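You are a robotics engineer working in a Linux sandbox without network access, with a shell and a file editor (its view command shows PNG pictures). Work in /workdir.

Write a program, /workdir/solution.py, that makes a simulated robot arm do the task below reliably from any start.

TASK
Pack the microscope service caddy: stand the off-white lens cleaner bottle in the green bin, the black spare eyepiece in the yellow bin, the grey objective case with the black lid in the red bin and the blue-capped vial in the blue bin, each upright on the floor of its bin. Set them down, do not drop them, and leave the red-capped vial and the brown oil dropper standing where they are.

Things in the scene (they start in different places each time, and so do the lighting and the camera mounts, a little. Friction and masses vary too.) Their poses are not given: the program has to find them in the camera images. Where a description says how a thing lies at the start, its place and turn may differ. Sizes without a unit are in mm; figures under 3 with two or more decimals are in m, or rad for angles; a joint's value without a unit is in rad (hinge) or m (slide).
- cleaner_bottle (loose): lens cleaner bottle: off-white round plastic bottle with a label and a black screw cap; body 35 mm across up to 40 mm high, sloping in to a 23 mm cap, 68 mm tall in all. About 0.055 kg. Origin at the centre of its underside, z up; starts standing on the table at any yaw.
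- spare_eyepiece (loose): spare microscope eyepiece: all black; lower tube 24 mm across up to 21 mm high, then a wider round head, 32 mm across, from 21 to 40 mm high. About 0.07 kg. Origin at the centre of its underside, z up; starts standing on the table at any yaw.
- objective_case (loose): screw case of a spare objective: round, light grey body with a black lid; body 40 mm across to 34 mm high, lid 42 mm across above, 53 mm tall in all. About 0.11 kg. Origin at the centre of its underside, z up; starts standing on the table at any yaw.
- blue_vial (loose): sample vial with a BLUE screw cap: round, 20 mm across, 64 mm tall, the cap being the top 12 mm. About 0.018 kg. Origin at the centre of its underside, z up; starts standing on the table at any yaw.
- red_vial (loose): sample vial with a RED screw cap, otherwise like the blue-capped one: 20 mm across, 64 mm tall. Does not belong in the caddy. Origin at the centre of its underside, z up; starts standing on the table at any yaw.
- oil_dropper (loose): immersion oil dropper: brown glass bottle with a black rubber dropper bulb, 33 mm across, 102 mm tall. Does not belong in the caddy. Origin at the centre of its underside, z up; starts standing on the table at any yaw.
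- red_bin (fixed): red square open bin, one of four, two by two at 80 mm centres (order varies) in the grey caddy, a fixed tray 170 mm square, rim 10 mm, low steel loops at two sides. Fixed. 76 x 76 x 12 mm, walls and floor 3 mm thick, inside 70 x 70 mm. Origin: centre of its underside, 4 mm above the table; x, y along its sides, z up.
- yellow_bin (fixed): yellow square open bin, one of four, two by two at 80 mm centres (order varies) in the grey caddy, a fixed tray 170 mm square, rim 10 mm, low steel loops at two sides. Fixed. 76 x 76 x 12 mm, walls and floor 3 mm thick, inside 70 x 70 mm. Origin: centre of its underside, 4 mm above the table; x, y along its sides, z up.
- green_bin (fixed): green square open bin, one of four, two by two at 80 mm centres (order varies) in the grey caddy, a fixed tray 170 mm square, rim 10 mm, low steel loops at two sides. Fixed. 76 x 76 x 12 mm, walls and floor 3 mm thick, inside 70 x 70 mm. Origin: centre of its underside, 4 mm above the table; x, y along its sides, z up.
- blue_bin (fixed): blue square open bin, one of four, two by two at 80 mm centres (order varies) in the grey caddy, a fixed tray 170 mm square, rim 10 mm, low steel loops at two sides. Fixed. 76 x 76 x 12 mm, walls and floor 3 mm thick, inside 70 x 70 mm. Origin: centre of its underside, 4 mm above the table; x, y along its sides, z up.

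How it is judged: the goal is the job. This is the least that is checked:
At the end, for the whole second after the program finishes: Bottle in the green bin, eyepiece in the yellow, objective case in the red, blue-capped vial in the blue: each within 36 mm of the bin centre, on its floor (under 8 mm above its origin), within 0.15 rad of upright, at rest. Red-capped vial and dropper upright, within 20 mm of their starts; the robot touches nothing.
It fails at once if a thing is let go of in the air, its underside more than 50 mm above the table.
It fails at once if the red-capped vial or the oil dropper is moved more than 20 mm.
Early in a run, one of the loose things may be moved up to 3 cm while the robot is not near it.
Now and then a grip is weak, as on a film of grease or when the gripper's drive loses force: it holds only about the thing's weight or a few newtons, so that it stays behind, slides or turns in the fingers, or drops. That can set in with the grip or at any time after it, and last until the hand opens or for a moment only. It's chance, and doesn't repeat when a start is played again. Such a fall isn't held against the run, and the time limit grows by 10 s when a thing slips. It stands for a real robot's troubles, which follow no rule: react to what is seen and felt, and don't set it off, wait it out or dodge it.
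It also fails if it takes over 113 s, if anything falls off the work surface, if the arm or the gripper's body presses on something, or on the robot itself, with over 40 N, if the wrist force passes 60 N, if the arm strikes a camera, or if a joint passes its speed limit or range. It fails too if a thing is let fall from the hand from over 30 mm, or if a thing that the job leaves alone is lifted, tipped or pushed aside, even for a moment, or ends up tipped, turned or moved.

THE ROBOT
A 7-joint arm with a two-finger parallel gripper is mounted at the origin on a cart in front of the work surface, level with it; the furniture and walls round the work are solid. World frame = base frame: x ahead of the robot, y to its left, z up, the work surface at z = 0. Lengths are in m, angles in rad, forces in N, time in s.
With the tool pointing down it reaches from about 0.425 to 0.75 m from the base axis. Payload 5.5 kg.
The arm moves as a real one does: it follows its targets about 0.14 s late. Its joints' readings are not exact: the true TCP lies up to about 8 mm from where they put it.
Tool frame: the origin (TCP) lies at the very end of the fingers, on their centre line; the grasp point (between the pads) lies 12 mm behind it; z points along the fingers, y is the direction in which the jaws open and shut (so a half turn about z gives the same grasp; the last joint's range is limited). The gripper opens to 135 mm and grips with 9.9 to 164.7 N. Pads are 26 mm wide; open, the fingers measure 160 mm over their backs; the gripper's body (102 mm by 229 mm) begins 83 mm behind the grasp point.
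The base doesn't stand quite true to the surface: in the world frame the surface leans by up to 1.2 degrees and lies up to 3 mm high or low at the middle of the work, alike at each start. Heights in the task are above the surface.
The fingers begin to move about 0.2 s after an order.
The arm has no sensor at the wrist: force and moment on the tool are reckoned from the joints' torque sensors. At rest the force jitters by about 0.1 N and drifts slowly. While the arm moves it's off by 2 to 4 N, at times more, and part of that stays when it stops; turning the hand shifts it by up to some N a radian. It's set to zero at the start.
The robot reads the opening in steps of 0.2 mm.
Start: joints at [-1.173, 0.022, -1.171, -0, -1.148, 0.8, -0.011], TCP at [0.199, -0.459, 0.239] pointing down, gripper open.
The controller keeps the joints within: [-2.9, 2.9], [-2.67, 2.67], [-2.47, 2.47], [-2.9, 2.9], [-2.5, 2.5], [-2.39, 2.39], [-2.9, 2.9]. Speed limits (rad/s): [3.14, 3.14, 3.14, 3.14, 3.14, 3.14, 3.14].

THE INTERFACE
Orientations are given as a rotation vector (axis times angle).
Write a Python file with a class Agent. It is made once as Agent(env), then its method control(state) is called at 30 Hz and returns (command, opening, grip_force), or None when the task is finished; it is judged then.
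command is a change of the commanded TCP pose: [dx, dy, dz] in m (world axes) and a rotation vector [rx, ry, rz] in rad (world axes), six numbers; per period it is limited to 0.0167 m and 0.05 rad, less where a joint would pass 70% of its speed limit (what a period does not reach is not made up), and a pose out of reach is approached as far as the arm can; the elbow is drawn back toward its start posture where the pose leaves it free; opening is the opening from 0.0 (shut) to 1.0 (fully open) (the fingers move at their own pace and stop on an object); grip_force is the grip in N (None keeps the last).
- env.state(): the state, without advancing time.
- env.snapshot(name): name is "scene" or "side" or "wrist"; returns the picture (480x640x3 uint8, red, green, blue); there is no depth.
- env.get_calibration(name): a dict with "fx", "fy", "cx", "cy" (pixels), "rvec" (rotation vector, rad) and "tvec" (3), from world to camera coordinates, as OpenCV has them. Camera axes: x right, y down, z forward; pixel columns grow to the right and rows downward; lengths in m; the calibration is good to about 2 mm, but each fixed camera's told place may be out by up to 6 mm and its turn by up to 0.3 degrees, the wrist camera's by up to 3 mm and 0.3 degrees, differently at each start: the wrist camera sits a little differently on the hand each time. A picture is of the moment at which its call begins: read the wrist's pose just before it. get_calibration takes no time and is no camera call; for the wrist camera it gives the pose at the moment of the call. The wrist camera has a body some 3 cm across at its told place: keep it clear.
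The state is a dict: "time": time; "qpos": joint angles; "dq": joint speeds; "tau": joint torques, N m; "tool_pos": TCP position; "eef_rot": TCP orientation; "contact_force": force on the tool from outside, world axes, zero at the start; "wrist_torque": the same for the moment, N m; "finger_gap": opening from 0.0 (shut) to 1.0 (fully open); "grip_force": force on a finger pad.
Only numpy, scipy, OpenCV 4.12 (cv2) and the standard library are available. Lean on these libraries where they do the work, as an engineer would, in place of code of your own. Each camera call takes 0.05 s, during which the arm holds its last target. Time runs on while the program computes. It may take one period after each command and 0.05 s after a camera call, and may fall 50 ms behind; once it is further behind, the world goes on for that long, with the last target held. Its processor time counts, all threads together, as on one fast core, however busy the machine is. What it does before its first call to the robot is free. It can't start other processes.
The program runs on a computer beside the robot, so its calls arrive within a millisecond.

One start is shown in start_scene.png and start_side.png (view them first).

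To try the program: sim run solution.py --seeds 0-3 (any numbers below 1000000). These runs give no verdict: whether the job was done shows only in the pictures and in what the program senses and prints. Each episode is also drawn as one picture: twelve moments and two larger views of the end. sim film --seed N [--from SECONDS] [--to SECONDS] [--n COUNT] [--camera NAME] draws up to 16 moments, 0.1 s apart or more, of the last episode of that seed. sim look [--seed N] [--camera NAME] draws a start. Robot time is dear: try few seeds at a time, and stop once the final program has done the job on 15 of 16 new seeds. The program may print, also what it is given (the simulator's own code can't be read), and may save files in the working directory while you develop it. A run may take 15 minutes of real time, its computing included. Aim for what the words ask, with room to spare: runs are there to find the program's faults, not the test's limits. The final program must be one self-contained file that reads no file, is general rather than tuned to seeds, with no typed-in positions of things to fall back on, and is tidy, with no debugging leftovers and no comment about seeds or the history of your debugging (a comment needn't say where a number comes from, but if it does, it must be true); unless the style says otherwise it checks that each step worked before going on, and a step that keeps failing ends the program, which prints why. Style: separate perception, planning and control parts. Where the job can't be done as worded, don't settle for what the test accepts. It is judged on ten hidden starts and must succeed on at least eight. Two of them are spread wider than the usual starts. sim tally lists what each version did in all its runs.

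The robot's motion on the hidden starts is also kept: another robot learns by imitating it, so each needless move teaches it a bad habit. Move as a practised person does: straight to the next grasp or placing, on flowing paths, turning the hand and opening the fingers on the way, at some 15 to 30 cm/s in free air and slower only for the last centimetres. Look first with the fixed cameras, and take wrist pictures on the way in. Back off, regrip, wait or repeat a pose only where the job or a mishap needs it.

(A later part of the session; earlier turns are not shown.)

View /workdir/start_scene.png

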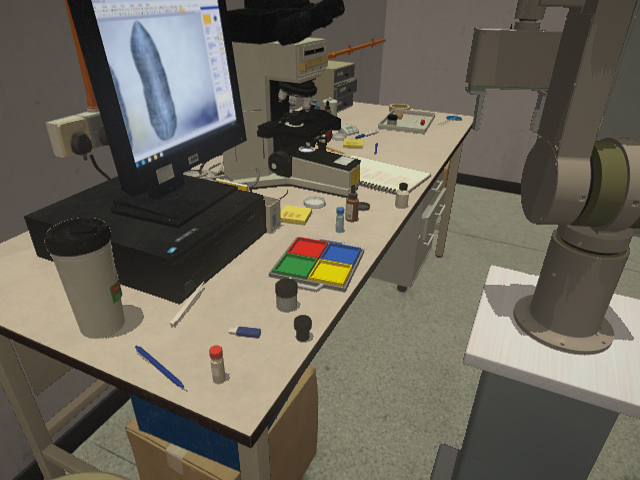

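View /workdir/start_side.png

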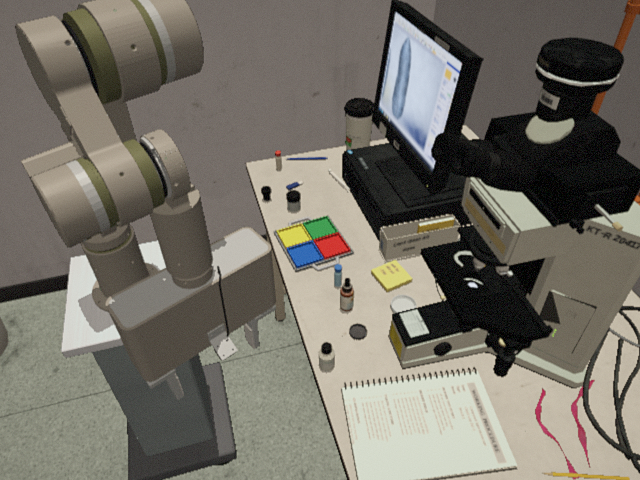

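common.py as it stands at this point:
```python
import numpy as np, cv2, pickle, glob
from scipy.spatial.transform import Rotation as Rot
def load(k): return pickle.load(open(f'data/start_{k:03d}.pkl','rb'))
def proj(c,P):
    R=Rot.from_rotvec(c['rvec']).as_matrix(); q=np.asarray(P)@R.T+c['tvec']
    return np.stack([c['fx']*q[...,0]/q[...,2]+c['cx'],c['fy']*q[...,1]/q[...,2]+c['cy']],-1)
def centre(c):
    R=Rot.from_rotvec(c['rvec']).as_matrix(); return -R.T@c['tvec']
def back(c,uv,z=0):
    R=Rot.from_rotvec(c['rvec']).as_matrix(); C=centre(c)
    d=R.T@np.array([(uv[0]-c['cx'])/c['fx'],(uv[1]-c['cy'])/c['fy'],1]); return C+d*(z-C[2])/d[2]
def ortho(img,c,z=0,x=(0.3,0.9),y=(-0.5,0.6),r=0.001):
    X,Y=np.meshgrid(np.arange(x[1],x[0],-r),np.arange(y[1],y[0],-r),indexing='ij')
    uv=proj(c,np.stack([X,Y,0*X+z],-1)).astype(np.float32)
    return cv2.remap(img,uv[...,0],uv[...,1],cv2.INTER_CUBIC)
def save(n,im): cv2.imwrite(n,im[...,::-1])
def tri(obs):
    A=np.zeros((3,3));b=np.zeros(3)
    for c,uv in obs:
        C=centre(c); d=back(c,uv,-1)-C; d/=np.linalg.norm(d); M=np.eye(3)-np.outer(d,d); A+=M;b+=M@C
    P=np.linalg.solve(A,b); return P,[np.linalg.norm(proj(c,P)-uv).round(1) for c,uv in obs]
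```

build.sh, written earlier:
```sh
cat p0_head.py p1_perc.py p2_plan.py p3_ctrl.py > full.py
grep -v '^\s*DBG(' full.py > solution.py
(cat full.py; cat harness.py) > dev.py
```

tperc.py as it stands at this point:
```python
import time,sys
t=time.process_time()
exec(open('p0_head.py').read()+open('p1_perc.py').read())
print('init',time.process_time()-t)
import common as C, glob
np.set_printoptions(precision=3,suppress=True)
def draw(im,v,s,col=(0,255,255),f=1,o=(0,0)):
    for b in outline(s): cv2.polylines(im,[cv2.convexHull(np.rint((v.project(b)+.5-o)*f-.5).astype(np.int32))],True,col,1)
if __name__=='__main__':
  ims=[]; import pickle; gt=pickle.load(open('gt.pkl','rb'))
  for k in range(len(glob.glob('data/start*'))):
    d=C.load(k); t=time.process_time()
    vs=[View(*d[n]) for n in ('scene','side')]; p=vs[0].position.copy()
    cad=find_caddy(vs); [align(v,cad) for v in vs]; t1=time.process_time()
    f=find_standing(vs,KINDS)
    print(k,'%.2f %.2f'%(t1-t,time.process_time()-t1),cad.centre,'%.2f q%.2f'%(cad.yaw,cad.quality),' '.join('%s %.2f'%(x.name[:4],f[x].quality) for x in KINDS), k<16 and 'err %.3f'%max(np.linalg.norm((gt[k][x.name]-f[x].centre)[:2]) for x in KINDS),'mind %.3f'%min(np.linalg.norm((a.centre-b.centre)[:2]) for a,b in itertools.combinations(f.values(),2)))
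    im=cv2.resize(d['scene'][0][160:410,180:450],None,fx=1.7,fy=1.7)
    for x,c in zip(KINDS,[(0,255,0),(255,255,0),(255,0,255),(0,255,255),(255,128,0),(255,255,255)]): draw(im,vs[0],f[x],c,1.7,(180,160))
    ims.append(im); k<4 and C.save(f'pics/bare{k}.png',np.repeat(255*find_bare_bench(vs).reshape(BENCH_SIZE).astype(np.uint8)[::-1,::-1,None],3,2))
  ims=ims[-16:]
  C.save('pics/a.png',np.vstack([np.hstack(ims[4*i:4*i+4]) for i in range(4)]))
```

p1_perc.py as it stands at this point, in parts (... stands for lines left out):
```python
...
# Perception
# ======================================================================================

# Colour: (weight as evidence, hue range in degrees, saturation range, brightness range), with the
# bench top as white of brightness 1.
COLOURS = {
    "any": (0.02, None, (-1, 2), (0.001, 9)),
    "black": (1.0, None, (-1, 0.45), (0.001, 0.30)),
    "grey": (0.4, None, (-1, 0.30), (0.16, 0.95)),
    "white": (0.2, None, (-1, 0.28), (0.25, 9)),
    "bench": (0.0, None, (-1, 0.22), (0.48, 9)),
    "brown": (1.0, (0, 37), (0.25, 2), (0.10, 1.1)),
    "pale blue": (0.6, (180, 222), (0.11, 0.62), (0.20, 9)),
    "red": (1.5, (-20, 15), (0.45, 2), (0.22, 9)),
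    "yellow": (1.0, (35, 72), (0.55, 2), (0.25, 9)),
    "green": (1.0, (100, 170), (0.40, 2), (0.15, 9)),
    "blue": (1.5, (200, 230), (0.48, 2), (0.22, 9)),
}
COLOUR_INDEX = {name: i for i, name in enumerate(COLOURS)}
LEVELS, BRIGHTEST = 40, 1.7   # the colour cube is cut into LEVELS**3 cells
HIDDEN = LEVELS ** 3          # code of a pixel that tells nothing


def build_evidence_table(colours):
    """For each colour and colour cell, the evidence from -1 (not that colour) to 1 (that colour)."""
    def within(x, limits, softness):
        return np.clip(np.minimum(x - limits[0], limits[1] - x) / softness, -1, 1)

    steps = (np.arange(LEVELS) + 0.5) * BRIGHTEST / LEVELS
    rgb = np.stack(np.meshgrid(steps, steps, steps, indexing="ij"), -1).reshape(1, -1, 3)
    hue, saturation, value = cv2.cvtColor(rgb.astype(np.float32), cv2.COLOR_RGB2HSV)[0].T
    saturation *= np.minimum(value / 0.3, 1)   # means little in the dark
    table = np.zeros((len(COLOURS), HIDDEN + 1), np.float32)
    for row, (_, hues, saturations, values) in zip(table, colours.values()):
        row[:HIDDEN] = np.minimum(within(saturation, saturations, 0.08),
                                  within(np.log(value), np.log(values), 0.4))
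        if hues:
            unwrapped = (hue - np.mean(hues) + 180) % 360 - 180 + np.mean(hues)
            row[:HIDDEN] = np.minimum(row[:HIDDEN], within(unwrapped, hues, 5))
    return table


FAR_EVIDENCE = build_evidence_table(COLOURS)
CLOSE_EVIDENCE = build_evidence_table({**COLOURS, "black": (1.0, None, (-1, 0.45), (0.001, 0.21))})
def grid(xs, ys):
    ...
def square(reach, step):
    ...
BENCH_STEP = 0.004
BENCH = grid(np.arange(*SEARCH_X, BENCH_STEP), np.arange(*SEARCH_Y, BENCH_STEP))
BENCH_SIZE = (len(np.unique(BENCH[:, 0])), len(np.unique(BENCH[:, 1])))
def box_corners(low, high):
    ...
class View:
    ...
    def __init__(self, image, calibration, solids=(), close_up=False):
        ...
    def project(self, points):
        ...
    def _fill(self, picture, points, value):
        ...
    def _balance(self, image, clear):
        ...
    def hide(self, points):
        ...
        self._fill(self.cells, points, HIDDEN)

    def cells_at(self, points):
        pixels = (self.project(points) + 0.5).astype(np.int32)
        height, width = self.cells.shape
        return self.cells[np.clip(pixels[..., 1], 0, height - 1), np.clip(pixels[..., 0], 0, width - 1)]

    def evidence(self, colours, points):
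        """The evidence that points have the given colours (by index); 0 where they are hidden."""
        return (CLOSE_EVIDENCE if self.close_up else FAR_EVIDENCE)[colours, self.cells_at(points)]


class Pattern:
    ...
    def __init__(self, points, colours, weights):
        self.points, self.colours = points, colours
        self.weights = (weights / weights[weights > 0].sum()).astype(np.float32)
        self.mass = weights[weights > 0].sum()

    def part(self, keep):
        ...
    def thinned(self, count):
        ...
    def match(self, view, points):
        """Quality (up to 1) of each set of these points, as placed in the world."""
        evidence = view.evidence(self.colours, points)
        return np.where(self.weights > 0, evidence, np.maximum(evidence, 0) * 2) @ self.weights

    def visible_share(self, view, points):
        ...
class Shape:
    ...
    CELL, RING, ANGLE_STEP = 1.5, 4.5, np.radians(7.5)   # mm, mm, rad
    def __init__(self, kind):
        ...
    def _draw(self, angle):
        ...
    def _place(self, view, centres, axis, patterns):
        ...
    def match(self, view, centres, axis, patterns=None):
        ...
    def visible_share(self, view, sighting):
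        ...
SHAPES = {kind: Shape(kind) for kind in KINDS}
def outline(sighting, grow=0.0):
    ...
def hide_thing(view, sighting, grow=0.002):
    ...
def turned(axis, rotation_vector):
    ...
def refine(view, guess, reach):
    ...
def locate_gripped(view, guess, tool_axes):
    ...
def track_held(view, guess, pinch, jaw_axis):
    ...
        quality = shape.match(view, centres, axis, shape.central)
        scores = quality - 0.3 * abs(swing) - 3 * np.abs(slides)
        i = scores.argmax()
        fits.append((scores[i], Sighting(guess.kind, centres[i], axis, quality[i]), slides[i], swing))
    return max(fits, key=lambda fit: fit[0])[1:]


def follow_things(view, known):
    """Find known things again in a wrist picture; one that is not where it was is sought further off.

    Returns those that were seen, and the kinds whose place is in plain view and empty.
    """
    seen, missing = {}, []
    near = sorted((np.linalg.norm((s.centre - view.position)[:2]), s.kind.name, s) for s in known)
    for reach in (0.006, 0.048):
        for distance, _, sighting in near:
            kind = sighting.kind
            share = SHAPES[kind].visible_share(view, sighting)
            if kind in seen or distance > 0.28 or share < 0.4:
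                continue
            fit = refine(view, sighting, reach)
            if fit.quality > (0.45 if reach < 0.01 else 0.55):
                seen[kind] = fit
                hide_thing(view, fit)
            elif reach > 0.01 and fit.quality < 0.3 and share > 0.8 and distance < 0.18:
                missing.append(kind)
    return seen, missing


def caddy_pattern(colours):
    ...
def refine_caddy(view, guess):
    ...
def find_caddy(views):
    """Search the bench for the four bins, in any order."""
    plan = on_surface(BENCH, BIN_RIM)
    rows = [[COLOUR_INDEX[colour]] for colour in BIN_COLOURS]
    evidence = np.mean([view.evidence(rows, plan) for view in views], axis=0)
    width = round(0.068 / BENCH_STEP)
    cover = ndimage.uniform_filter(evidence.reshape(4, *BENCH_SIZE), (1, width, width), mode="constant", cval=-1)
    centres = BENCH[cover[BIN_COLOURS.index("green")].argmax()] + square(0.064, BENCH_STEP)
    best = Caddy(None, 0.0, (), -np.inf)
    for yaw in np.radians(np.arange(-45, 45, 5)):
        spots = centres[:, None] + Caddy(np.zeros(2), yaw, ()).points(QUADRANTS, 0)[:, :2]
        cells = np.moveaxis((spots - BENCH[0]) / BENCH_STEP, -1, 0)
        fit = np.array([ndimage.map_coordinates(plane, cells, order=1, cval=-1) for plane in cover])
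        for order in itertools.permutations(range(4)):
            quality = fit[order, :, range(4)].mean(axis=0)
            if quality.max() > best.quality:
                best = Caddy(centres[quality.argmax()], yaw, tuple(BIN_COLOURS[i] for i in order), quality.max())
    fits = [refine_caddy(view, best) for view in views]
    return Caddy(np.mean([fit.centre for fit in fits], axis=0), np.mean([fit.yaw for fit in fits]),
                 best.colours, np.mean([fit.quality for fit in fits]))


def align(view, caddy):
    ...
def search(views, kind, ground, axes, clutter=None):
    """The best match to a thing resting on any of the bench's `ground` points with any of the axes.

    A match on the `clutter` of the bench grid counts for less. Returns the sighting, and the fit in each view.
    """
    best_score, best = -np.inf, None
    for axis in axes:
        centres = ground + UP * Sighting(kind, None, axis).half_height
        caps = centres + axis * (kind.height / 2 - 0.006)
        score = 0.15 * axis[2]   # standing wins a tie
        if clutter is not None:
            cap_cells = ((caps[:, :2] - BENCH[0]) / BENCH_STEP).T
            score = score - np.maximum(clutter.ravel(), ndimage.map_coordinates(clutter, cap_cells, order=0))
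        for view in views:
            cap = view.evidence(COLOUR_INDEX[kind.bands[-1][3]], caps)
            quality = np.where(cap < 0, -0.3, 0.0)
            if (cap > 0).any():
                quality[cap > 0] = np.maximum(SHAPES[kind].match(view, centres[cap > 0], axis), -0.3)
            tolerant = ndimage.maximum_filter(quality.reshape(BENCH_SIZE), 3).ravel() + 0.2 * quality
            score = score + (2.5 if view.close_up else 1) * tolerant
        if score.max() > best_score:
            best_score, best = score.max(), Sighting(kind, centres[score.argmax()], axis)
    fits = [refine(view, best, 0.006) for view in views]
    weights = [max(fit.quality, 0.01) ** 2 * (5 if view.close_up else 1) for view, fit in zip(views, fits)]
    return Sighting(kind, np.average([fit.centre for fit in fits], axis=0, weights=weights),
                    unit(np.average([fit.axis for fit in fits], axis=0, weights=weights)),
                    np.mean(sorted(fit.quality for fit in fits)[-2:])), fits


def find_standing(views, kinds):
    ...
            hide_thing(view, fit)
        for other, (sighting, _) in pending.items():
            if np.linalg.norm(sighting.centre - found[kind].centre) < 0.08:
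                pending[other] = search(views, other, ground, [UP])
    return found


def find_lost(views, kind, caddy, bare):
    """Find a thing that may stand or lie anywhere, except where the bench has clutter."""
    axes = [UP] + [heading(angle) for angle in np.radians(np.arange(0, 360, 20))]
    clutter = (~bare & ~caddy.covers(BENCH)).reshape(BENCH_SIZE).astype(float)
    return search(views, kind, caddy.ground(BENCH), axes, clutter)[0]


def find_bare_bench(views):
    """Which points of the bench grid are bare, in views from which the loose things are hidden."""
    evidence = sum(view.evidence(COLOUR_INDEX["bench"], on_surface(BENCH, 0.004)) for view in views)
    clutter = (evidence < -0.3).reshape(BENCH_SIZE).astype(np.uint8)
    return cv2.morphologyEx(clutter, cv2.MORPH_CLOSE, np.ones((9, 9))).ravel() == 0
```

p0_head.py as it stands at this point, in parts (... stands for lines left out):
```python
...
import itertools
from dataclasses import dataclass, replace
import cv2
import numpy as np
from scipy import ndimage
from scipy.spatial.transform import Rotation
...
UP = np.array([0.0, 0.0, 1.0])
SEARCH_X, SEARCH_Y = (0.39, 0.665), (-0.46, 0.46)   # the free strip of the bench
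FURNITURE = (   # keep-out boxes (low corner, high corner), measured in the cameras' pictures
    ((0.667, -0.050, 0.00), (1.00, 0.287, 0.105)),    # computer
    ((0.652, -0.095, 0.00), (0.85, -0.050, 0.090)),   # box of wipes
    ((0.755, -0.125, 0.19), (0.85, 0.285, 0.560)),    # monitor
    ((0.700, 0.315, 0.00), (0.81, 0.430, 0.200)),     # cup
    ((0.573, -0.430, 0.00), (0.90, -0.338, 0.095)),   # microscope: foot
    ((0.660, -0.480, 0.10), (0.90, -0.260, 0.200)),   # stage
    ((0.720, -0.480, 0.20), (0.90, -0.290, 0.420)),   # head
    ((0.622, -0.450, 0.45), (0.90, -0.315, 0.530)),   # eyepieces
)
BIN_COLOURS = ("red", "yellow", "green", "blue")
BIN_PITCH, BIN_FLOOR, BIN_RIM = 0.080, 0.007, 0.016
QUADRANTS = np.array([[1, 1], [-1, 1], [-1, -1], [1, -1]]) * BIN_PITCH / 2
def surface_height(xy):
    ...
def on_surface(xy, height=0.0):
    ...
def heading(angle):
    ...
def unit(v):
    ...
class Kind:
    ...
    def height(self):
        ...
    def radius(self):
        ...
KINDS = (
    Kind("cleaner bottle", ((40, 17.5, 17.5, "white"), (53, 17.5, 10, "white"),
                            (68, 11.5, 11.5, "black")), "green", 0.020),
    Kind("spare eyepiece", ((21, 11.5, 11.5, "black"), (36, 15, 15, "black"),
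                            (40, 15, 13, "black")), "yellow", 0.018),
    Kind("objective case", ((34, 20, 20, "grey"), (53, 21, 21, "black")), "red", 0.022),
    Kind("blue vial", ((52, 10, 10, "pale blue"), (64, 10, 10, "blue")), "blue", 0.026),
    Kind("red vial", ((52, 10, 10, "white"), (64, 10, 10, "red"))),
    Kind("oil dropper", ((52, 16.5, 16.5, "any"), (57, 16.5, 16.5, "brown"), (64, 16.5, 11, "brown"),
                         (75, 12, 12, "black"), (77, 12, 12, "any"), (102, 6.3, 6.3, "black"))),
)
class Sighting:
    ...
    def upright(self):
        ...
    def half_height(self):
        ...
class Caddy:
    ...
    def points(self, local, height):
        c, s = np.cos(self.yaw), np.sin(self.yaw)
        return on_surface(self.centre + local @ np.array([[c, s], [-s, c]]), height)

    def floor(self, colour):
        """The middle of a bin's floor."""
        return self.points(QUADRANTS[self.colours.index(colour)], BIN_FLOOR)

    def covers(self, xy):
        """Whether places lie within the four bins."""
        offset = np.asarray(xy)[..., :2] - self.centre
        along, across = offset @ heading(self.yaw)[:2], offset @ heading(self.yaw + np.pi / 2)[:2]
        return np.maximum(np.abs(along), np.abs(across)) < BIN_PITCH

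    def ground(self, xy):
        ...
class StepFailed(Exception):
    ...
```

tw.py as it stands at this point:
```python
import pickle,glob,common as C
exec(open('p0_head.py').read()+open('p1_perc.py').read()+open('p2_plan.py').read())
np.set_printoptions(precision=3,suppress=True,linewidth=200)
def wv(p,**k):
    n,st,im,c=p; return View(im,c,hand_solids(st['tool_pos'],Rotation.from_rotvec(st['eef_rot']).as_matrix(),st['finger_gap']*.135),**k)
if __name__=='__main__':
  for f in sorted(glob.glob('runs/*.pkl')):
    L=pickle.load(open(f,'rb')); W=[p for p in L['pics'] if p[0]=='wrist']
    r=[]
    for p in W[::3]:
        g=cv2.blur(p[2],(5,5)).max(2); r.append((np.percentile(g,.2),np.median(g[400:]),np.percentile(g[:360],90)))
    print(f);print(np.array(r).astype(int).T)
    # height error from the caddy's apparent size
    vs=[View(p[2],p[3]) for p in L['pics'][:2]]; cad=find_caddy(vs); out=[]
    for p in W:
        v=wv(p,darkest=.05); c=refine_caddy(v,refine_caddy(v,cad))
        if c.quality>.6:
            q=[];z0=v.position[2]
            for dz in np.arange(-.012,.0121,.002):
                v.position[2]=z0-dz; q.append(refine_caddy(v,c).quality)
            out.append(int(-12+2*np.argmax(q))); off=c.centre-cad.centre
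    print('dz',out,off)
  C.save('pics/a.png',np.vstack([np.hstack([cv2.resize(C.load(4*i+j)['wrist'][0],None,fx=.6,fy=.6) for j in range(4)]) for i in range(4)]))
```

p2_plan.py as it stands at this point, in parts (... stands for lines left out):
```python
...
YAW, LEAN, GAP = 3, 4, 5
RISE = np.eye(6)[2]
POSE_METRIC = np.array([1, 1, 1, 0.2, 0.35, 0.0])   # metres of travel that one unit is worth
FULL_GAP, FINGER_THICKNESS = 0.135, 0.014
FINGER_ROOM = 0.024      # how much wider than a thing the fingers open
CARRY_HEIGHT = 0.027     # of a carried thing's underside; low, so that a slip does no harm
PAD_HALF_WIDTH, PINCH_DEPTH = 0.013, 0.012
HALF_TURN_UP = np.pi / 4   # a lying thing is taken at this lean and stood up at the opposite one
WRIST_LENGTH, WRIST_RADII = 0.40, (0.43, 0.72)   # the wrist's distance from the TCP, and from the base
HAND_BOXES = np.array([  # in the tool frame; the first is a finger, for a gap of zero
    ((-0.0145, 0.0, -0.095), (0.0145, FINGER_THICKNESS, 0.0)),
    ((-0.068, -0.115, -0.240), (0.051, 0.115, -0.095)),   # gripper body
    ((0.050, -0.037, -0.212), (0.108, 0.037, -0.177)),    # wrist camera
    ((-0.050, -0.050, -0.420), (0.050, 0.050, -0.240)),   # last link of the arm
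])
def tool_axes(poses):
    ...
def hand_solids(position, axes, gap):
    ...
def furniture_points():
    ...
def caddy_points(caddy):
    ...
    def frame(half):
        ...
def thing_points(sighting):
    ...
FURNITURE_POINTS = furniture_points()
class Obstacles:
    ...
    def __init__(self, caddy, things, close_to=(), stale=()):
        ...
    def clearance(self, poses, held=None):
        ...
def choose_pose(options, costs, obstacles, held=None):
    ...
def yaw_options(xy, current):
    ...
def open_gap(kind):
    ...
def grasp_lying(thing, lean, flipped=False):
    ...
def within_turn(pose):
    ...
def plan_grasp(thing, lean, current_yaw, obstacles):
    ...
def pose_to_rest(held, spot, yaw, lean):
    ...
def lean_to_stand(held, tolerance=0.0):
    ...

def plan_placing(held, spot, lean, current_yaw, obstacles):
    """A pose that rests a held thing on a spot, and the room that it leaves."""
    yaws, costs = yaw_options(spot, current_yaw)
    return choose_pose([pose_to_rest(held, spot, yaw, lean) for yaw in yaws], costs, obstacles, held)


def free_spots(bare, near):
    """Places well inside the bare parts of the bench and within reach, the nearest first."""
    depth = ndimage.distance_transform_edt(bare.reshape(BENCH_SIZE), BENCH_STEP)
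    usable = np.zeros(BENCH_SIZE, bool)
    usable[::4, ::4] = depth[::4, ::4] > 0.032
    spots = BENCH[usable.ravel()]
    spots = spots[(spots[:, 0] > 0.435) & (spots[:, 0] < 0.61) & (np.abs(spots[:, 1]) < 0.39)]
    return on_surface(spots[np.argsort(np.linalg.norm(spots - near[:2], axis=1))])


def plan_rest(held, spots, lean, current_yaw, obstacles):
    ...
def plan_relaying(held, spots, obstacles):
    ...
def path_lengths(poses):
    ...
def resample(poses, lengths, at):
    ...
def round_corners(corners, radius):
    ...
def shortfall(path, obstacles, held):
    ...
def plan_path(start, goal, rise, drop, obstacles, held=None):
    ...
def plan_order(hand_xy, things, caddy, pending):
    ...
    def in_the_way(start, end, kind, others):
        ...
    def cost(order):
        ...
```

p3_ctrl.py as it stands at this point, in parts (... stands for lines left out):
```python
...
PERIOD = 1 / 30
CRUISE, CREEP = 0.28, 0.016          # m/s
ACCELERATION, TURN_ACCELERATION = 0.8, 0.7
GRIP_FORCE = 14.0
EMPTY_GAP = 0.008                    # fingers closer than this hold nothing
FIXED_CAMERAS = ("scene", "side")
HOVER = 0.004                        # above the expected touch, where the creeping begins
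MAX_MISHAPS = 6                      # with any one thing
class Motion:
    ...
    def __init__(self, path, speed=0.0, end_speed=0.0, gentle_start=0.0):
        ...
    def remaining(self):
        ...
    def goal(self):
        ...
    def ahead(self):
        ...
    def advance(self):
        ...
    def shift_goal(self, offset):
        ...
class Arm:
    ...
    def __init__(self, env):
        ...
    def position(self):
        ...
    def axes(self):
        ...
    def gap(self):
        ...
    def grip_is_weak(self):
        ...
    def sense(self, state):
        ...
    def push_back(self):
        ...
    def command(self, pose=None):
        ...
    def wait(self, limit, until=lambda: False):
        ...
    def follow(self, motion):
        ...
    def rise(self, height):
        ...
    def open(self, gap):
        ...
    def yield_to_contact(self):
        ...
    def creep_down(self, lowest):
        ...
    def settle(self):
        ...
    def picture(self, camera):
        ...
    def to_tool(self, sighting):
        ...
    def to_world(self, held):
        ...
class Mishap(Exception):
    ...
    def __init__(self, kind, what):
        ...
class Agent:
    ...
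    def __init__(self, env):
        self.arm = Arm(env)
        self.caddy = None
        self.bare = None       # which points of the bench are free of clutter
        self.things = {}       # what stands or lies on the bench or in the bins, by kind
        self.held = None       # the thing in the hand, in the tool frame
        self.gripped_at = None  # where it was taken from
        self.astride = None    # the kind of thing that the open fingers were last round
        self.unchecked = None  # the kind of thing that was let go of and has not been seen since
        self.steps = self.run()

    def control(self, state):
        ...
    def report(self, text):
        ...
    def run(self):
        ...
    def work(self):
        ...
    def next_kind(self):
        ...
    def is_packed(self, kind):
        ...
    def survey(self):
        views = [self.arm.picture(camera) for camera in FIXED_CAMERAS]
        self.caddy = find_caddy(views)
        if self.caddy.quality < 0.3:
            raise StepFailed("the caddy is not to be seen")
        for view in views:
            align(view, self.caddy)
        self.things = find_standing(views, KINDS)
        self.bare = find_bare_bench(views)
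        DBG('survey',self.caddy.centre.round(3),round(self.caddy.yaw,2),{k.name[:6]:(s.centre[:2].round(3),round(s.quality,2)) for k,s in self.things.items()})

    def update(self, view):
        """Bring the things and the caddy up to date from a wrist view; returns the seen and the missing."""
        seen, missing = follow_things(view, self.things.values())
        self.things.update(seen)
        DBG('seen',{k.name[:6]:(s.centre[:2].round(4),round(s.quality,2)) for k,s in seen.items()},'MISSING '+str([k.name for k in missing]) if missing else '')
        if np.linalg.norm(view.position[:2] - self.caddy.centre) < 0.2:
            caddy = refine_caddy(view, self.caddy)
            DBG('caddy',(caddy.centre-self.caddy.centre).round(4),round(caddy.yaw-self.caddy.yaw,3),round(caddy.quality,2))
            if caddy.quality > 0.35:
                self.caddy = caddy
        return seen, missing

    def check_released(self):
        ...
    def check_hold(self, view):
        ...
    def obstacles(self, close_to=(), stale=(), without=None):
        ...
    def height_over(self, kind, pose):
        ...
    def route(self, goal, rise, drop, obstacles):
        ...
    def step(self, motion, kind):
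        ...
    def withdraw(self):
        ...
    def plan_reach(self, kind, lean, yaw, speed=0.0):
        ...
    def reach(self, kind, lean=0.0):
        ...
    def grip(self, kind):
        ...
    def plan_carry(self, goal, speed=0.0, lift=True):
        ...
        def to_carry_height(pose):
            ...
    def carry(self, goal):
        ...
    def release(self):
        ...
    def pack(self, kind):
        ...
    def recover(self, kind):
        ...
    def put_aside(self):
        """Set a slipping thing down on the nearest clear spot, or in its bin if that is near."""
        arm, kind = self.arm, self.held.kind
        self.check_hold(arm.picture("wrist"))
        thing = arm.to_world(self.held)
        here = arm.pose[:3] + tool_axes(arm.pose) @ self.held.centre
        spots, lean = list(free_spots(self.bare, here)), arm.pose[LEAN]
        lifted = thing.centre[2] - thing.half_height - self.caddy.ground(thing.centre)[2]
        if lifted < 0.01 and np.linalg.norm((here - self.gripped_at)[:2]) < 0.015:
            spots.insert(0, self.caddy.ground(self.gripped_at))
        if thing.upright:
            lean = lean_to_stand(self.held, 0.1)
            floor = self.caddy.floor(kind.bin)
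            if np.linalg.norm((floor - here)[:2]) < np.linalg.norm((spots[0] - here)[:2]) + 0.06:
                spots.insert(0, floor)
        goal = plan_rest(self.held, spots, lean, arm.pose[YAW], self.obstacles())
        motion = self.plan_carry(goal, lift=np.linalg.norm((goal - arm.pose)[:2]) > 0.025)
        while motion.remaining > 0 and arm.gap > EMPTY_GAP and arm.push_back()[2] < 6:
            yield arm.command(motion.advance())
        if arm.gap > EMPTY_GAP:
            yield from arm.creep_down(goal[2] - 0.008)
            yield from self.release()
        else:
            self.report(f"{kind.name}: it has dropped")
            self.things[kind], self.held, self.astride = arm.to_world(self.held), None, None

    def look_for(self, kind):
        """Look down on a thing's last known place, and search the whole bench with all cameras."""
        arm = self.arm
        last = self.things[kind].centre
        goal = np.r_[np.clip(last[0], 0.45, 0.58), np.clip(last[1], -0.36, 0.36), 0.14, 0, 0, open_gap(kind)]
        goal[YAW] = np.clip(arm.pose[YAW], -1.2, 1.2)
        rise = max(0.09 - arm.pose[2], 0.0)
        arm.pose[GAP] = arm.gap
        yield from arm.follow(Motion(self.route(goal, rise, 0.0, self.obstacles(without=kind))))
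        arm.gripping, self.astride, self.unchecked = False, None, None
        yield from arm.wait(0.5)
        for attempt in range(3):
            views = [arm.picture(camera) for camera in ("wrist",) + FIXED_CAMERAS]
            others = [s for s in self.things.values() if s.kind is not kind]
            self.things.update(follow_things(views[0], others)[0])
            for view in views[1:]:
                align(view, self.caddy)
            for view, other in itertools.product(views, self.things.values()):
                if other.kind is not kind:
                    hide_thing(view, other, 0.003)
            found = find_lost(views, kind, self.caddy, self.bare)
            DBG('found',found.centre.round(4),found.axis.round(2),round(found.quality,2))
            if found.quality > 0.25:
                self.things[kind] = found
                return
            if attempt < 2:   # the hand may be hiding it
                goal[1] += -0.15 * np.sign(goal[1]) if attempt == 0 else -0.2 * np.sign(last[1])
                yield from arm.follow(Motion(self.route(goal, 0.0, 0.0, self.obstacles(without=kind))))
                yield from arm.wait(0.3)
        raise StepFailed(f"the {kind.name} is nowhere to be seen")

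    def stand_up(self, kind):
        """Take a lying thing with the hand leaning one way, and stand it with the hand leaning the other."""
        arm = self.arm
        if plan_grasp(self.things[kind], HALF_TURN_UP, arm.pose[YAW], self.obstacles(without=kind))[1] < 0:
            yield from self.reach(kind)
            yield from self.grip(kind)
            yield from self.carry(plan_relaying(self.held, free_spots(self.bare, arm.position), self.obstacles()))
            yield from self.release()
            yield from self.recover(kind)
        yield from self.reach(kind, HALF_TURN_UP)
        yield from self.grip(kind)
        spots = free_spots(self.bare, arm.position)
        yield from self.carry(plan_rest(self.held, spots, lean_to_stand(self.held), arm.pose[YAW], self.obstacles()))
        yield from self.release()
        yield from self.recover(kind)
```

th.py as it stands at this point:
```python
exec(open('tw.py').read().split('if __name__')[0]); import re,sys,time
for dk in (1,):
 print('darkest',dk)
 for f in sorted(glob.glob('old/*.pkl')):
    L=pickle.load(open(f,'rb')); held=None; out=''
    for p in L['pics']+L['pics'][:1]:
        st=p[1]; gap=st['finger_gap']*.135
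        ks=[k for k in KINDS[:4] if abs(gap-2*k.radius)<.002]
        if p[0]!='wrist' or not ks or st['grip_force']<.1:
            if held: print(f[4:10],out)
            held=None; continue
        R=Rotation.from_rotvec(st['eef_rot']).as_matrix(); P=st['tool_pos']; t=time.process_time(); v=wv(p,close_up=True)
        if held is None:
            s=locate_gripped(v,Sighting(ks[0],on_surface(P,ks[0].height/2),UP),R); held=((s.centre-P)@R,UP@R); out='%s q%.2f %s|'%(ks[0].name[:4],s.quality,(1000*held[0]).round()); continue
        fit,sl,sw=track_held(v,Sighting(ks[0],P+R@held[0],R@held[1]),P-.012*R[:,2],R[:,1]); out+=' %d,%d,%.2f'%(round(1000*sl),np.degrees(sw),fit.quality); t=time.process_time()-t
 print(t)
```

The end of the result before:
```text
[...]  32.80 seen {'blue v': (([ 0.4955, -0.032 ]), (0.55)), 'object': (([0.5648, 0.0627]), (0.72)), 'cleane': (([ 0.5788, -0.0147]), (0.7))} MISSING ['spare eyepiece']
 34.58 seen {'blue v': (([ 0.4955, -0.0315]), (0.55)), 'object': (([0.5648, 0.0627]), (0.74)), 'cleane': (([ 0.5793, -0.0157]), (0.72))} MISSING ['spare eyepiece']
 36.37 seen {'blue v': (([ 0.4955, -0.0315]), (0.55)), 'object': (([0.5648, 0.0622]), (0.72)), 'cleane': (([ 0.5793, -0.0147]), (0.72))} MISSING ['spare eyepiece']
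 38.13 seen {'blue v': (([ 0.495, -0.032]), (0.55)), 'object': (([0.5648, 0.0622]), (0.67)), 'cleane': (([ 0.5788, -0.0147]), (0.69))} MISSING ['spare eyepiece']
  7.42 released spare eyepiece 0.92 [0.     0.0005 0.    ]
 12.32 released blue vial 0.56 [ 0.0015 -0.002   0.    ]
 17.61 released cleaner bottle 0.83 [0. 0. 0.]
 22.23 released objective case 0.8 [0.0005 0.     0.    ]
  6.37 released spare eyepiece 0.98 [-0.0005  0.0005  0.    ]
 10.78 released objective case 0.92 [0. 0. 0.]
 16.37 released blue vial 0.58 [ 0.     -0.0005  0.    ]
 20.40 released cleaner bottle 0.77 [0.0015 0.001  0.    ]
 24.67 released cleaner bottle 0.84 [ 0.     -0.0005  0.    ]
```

```bash
cd /workdir; python3 -c "
from common import *
ims=[]
for k,ts in (('272533',(1.16,1.86,12.12,17.77,27.08,31.04)),('0297c9',(1.73,6.69,7.04,12.86,18.64,24.12))):
    L=pickle.load(open(f'runs/{k}.pkl','rb'))
    for t in ts: ims.append(min([p for p in L['pics'] if p[0]=='wrist'],key=lambda p:abs(p[1]['time']+.05-t))[2][:400])
save('pics/a.png',np.vstack([np.hstack(ims[i:i+3]) for i in range(0,12,3)]))
"
```

View /workdir/pics/a.png

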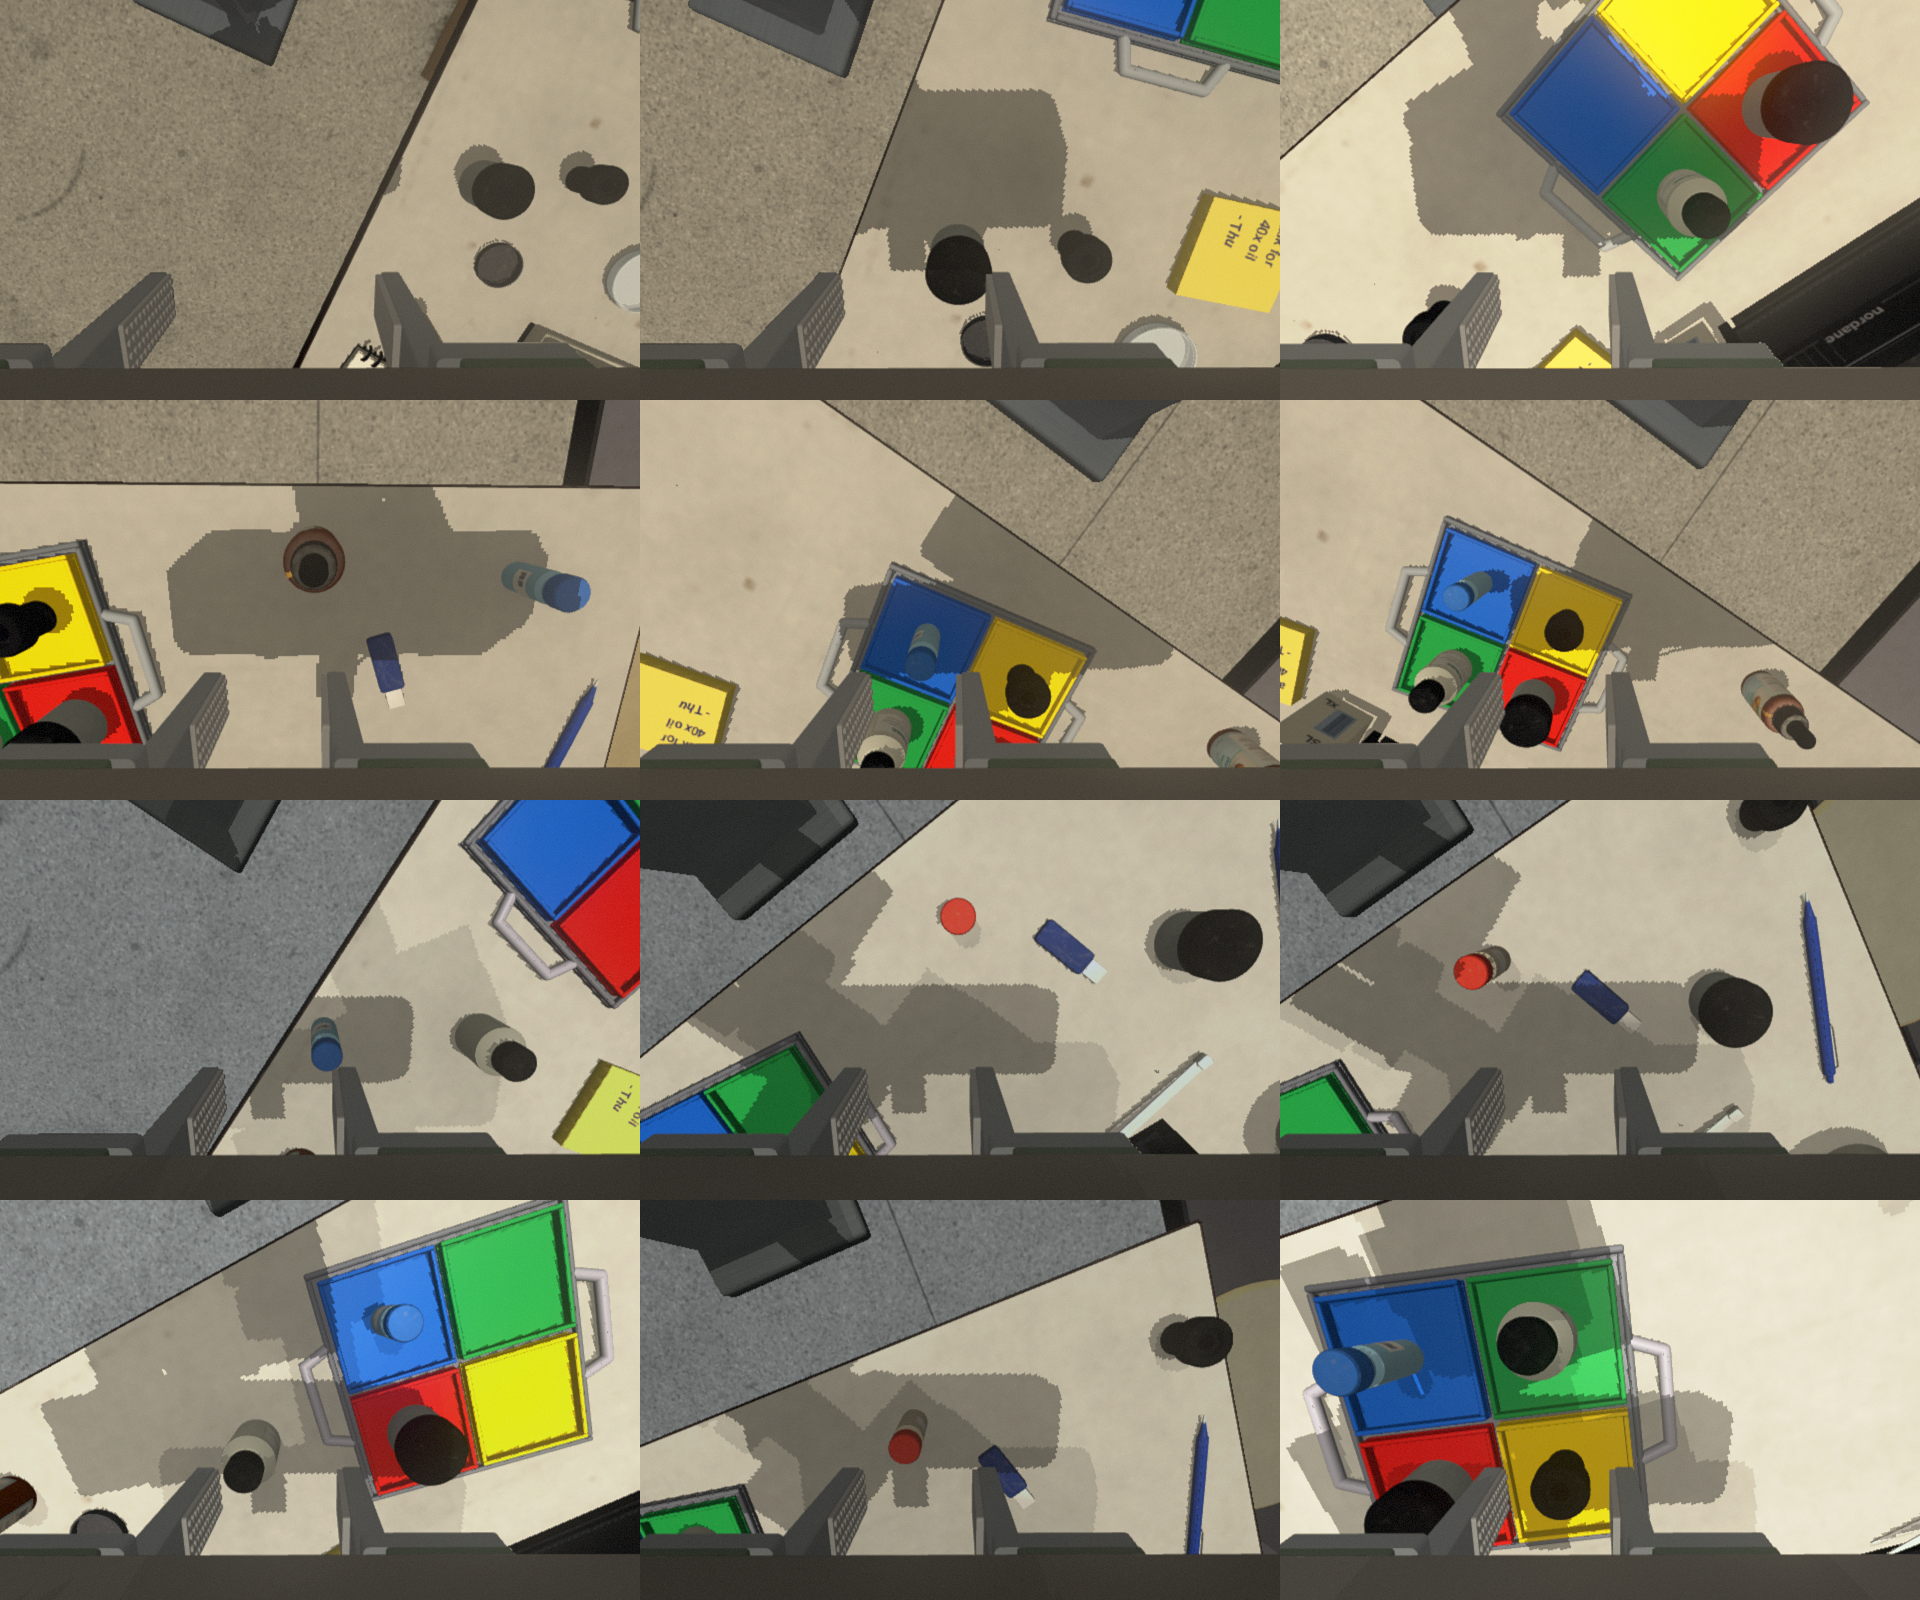

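```bash
cd /workdir; python3 - <<'E'
s=open('p1_perc.py').read()
s=s.replace('(-1, 0.45), (0.001, 0.30))','(-1, 0.45), (0.001, 0.22))')
i=s.index('def build_evidence_table'); j=s.index('def grid(')
s=s[:i]+'''def build_evidence_table(veil):
    """For each colour and colour cell, the evidence from -1 (not that colour) to 1 (that colour)."""
    def within(x, limits, softness):
        return np.clip(np.minimum(x - limits[0], limits[1] - x) / softness, -1, 1)

    steps = np.maximum(((np.arange(LEVELS) + 0.5) * BRIGHTEST / LEVELS - veil) / (1 - veil), 0.01)
    rgb = np.stack(np.meshgrid(steps, steps, steps, indexing="ij"), -1).reshape(1, -1, 3)
    hue, saturation, value = cv2.cvtColor(rgb.astype(np.float32), cv2.COLOR_RGB2HSV)[0].T
    saturation *= np.minimum(value / 0.3, 1)   # it means little in the dark
    table = np.zeros((len(COLOURS), HIDDEN + 1), np.float32)
    for row, (_, hues, saturations, values) in zip(table, COLOURS.values()):
        row[:HIDDEN] = np.minimum(within(saturation, saturations, 0.08),
                                  within(np.log(value), np.log(values), 0.4))
        if hues:
            unwrapped = (hue - np.mean(hues) + 180) % 360 - 180 + np.mean(hues)
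            row[:HIDDEN] = np.minimum(row[:HIDDEN], within(unwrapped, hues, 5))
    return table


EVIDENCE = np.stack([build_evidence_table(veil) for veil in VEILS], axis=-1)   # colour, cell, veil
# Rows for points that should have a colour, then rows for points where it only counts against.
SCORES = np.concatenate([EVIDENCE, 2 * np.maximum(EVIDENCE, 0)]).reshape(-1, len(VEILS))


'''+s[j:]
s=s.replace("tells nothing\n","tells nothing\nVEILS = np.array([0.0, 0.13, 0.26])   # glare may veil part of a picture; each match takes the best\n")
s=s.replace('''        """The evidence that points have the given colours (by index); 0 where they are hidden."""
        return (CLOSE_EVIDENCE if self.close_up else FAR_EVIDENCE)[colours, self.cells_at(points)]''','''        """The evidence under each veil that points have a colour; 0 where they are hidden."""
        return EVIDENCE[COLOUR_INDEX[colour]][self.cells_at(points)]''').replace("def evidence(self, colours,","def evidence(self, colour,")
s=s.replace('''        self.mass = weights[weights > 0].sum()
''','''        self.mass = weights[weights > 0].sum()
        self.rows = (colours + len(COLOURS) * (weights < 0)) * (HIDDEN + 1)
''')
s=s.replace('''        evidence = view.evidence(self.colours, points)
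        return np.where(self.weights > 0, evidence, np.maximum(evidence, 0) * 2) @ self.weights''','''        scores = SCORES.take(self.rows + view.cells_at(points), axis=0)
        return (self.weights @ scores - 0.25 * VEILS).max(axis=-1)''')
s=s.replace('''    rows = [[COLOUR_INDEX[colour]] for colour in BIN_COLOURS]
    evidence = np.mean([view.evidence(rows, plan) for view in views], axis=0)''','''    evidence = np.mean([[view.evidence(colour, plan)[:, 0] for colour in BIN_COLOURS] for view in views], axis=0)''')
s=s.replace("view.evidence(COLOUR_INDEX[kind.bands[-1][3]], caps)","view.evidence(kind.bands[-1][3], caps).max(axis=1)").replace('view.evidence(COLOUR_INDEX["bench"], on_surface(BENCH, 0.004))','view.evidence("bench", on_surface(BENCH, 0.004))[:, 0]')
# clutter map
i=s.index('def find_lost')
s=s[:i]+'''def find_lost(views, kind, caddy, clutter):
    """Find a thing that may stand or lie anywhere."""
    axes = [UP] + [heading(angle) for angle in np.radians(np.arange(0, 360, 20))]
    return search(views, kind, caddy.ground(BENCH), axes, clutter)[0]


def find_clutter(views, caddy):
    """A map over the bench grid of the flat oddments, from views in which the things are hidden."""
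    evidence = sum(view.evidence("bench", on_surface(BENCH, 0.004))[:, 0] for view in views)
    clutter = ((evidence < -0.3) & ~caddy.covers(BENCH, border=0.012)).reshape(BENCH_SIZE)
    return cv2.morphologyEx(clutter.astype(np.uint8), cv2.MORPH_CLOSE, np.ones((9, 9)))


'''
s=s.replace('''            cap_cells = ((caps[:, :2] - BENCH[0]) / BENCH_STEP).T
            score = score - np.maximum(clutter.ravel(), ndimage.map_coordinates(clutter, cap_cells, order=0))''','''            score = score - np.maximum(clutter_at(clutter, centres), clutter_at(clutter, caps))''')
s=s.replace('''def follow_things(view, known):''','''def clutter_at(clutter, points):
    return ndimage.map_coordinates(clutter, ((points[:, :2] - BENCH[0]) / BENCH_STEP).T, order=0)


def follow_things(view, known, clutter):''')
s=s.replace('''            if fit.quality > (0.45 if reach < 0.01 else 0.55):''','''            ray = fit.centre + fit.axis * 0.4 * kind.height - view.position
            backdrop = view.position + ray * (surface_height(fit.centre) - view.position[2]) / ray[2]
            if fit.quality > (0.45 if reach < 0.01 else 0.85 if clutter_at(clutter, backdrop[None]) else 0.55):''')
open('p1_perc.py','w').write(s)
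s=open('p0_head.py').read()
s=s.replace('''def covers(self, xy):
        """Whether places lie within the four bins."""''','''def covers(self, xy, border=0.0):
        """Whether places lie within the four bins, or a border round them."""''').replace("np.abs(across)) < BIN_PITCH","np.abs(across)) < BIN_PITCH + border")
open('p0_head.py','w').write(s)
s=open('p2_plan.py').read()
s=s.replace("def free_spots(bare, near):","def free_spots(caddy, clutter, near):").replace("    depth = ndimage.distance_transform_edt(bare.reshape(BENCH_SIZE), BENCH_STEP)","    bare = (clutter == 0) & ~caddy.covers(BENCH, border=0.005).reshape(BENCH_SIZE)\n    depth = ndimage.distance_transform_edt(bare, BENCH_STEP)")
open('p2_plan.py','w').write(s)
s=open('p3_ctrl.py').read()
s=s.replace("self.bare = None       # which points of the bench are free of clutter","self.clutter = None    # a map of the flat oddments on the bench").replace("self.bare = find_bare_bench(views)","self.clutter = find_clutter(views, self.caddy)").replace("free_spots(self.bare,","free_spots(self.caddy, self.clutter,").replace("self.caddy, self.bare)","self.caddy, self.clutter)").replace("self.things.values())\n        self.things.update(seen)","self.things.values(), self.clutter)\n        self.things.update(seen)").replace("follow_things(views[0], others)","follow_things(views[0], others, self.clutter)")
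open('p3_ctrl.py','w').write(s)
s=open('tperc.py').read(); s=s[:s.index("; k<4 and")]+s[s.index("\n  ims=ims[-16:]"):]; open('tperc.py','w').write(s)
E
cat > tf.py <<'E'
exec(open('tw.py').read().split('if __name__')[0]); import time,sys
rng=np.random.default_rng(0); KN={k.name:k for k in KINDS}
for f in sorted(glob.glob('runs/*.pkl')):
    L=pickle.load(open(f,'rb')); P=L['pics']
    vs=[View(p[2],p[3]) for p in P[:2]]; cad=find_caddy(vs); [align(v,cad) for v in vs]; th=find_standing(vs,KINDS); cl=find_clutter(vs,cad)
    n=0;miss=[];wrong=[];Q=[];T=[];n2=0
    for p,kn in zip(P,L['known']):
        if p[0]!='wrist' or len(kn)<6: continue
        known=[Sighting(KN[k],*v) for k,v in kn.items()]; t=time.process_time()
        seen,m=follow_things(wv(p,close_up=True),known,cl); T.append(time.process_time()-t); n+=len(seen); miss+=[(round(p[1]['time'],2),k.name) for k in m]; Q+=[s.quality for s in seen.values()]
        for k in seen:
            mv=[replace(s,centre=s.centre+.035*heading(rng.uniform(0,7))) if s.kind is k else s for s in known]
            s2,_=follow_things(wv(p,close_up=True),mv,cl)
            if k in s2:
                n2+=1
                if np.linalg.norm(s2[k].centre-seen[k].centre)>.006: wrong.append((round(p[1]['time'],2),k.name,round(np.linalg.norm(s2[k].centre-seen[k].centre),3),round(s2[k].quality,2)))
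    print(f,n,n2,np.percentile(Q,[5,50]),'t %.3f'%max(T),'miss',miss,'wrong',wrong)
E
sh build.sh; export OMP_NUM_THREADS=1; python3 tperc.py | cut -c1-150; python3 th.py | cut -c1-120; python3 tf.py | sed 's/np.float64//g'
```

```text
init 1.7266317789999999
0 0.05 0.13 [0.499 0.04 ] -0.19 q0.85 clea 0.79 spar 0.75 obje 0.74 blue 0.63 red  0.74 oil  0.60 err 0.005 mind 0.069
1 0.05 0.10 [0.521 0.02 ] 0.17 q0.87 clea 0.53 spar 0.78 obje 0.74 blue 0.51 red  0.69 oil  0.63 err 0.004 mind 0.080
2 0.05 0.12 [0.522 0.062] -0.15 q0.87 clea 0.71 spar 0.75 obje 0.71 blue 0.58 red  0.69 oil  0.59 err 0.004 mind 0.067
3 0.05 0.14 [0.512 0.042] 0.04 q0.90 clea 0.32 spar 0.81 obje 0.81 blue 0.60 red  0.68 oil  0.63 err 0.109 mind 0.056
4 0.05 0.12 [ 0.51  -0.006] -0.16 q0.89 clea 0.72 spar 0.82 obje 0.78 blue 0.53 red  0.67 oil  0.62 err 0.003 mind 0.118
5 0.05 0.11 [0.515 0.107] -0.04 q0.86 clea 0.67 spar 0.78 obje 0.76 blue 0.60 red  0.66 oil  0.34 err 0.005 mind 0.086
6 0.05 0.12 [0.53  0.017] -0.08 q0.87 clea 0.59 spar 0.75 obje 0.72 blue 0.42 red  0.65 oil  0.31 err 0.004 mind 0.081
7 0.05 0.19 [ 0.489 -0.067] -0.10 q0.88 clea 0.60 spar 0.79 obje 0.81 blue 0.35 red  0.44 oil  0.40 err 0.007 mind 0.062
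8 0.05 0.14 [ 0.526 -0.006] 0.12 q0.81 clea 0.77 spar 0.83 obje 0.71 blue 0.38 red  0.73 oil  0.38 err 0.004 mind 0.071
9 0.05 0.13 [0.508 0.037] -0.14 q0.89 clea 0.76 spar 0.79 obje 0.77 blue 0.69 red  0.71 oil  0.43 err 0.004 mind 0.068
10 0.05 0.15 [0.508 0.026] 0.12 q0.89 clea 0.77 spar 0.76 obje 0.77 blue 0.54 red  0.66 oil  0.54 err 0.004 mind 0.055
11 0.05 0.11 [0.531 0.012] -0.17 q0.89 clea 0.78 spar 0.80 obje 0.74 blue 0.61 red  0.79 oil  0.64 err 0.004 mind 0.120
12 0.05 0.11 [ 0.523 -0.002] -0.12 q0.83 clea 0.69 spar 0.73 obje 0.75 blue 0.41 red  0.44 oil  0.55 err 0.004 mind 0.055
13 0.05 0.12 [0.525 0.059] 0.16 q0.88 clea 0.74 spar 0.79 obje 0.81 blue 0.59 red  0.70 oil  0.44 err 0.003 mind 0.077
14 0.04 0.13 [ 0.489 -0.005] -0.08 q0.88 clea 0.73 spar 0.74 obje 0.79 blue 0.48 red  0.64 oil  0.61 err 0.004 mind 0.064
15 0.05 0.13 [0.512 0.081] -0.19 q0.87 clea 0.67 spar 0.71 obje 0.76 blue 0.44 red  0.54 oil  0.57 err 0.005 mind 0.060
darkest 1
0297c9 blue q0.84 [ 1. -1. -8.]| 9,0,0.79 12,0,0.72 12,0,0.71 16,-17,0.69
0297c9 obje q0.92 [ 1. -2. -6.]| 1,0,0.92 1,0,0.92 1,0,0.92 1,0,0.92 0,0,0.90 0,0,0.89
0297c9 clea q0.83 [  1.  -2. -16.]| 0,0,0.83 0,0,0.86 0,0,0.88 0,0,0.87 0,0,0.86 0,0,0.86
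0297c9 spar q0.99 [ 1. -1. -4.]| 0,0,0.98 0,0,0.99 0,0,0.98 0,0,0.99 0,0,0.97 0,0,0.97
272533 obje q0.94 [ 1. -4. -7.]| 12,0,0.89 12,0,0.89 12,0,0.90 12,0,0.86 10,0,0.86 7,0,0.86
272533 clea q0.90 [  2.  -4. -16.]| 1,0,0.88 1,0,0.88 0,0,0.86 0,0,0.88 0,0,0.88
272533 spar q1.00 [ 2. -4. -4.]| 0,0,0.99 0,0,1.00 0,0,1.00 0,0,0.99
272533 blue q0.64 [ 1. -6. -8.]| 1,0,0.62 1,0,0.61 1,0,0.62 1,0,0.62 0,0,0.61 1,0,0.62 1,0,0.62
7248bd obje q0.92 [ 1. -1. -7.]| 0,0,0.91 0,0,0.94 0,0,0.93 1,0,0.91 0,0,0.91 1,0,0.90 0,0,0.90 0,0,0.91
7248bd spar q1.00 [ 1. -1.  2.]| 1,0,0.99 1,0,0.92 0,0,1.00 0,0,1.00 0,0,0.97 0,0,0.95
7248bd blue q0.91 [ 1. -1. -8.]| 0,0,0.91 0,0,0.89 0,0,0.91 0,0,0.90 0,0,0.92
7248bd clea q0.87 [  0.  -1. -16.]| 1,0,0.88 1,0,0.89 1,0,0.91 1,0,0.90 1,0,0.91 1,0,0.92 1,0,0.89
85a556 spar q0.97 [ 2. -1. -4.]| 0,0,0.96 0,0,0.97 0,0,0.96 0,0,0.97 -2,0,0.96 0,0,0.98 0,0,0.90 0,0,0.97 0,0,0.96
85a556 blue q0.98 [ 0. -1. -8.]| 13,0,0.94 13,0,0.94 7,0,0.90 13,0,0.97
85a556 clea q0.87 [  1.  -1. -16.]| 1,0,0.88 1,0,0.88 0,0,0.88 1,0,0.88 0,0,0.88
85a556 obje q0.91 [-1. -1. -6.]| 0,0,0.91 0,0,0.91 0,0,0.92
a7e921 obje q0.96 [ 1. -1. -7.]| 0,0,0.96 0,0,0.95 0,0,0.95 0,0,0.95 0,0,0.95 0,0,0.96 0,0,0.94
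a7e921 spar q0.97 [ 1. -1. -4.]| 0,0,0.98 0,0,0.98 0,0,0.99 0,0,1.00
a7e921 blue q0.93 [ 0. -2. -8.]| 0,0,0.90 0,0,0.88 0,0,0.89 -3,5,0.92 0,0,0.93
a7e921 clea q0.90 [  1.  -1. -16.]| 0,0,0.91 0,0,0.91 0,0,0.90 0,0,0.91
ed5c26 spar q0.99 [ 1. -2. -4.]| 0,0,0.99 0,0,0.97 3,0,0.97 3,0,0.98 3,0,0.98
ed5c26 obje q0.96 [ 2. -2. -7.]| 0,0,0.96 0,0,0.95 0,0,0.94
ed5c26 blue q0.99 [ 1. -1. -8.]| 0,0,0.96 0,0,0.97 0,0,0.95 0,0,0.96
ed5c26 clea q0.89 [  0.  -1. -16.]| 1,0,0.89 0,0,0.89 1,0,0.88 0,0,0.89 0,0,0.89
f17719 obje q0.88 [ 1. -1. -7.]| 1,0,0.89 1,0,0.89 1,0,0.89 0,0,0.84 1,0,0.89 0,0,0.85
f17719 blue q0.87 [ 1. -1. -8.]| 1,0,0.85 0,0,0.89 0,0,0.87
f17719 spar q0.96 [ 1. -1. -4.]| 0,0,0.96 0,0,0.99 0,0,0.99 0,0,0.98 0,0,0.99
f17719 clea q0.91 [  2.  -1. -10.]| 1,0,0.92 1,0,0.92 1,0,0.89
0.005442495000000047
runs/0297c9.pkl 52 38 [0.466 0.747] t 0.029 miss [] wrong [(12.18, 'cleaner bottle', (0.008), (0.86))]
runs/272533.pkl 82 63 [0.547 0.756] t 0.035 miss [] wrong []
runs/85a556.pkl 44 38 [0.554 0.815] t 0.029 miss [] wrong []
runs/ed5c26.pkl 38 32 [0.552 0.862] t 0.025 miss [] wrong [(17.52, 'cleaner bottle', (0.041), (0.67))]
```

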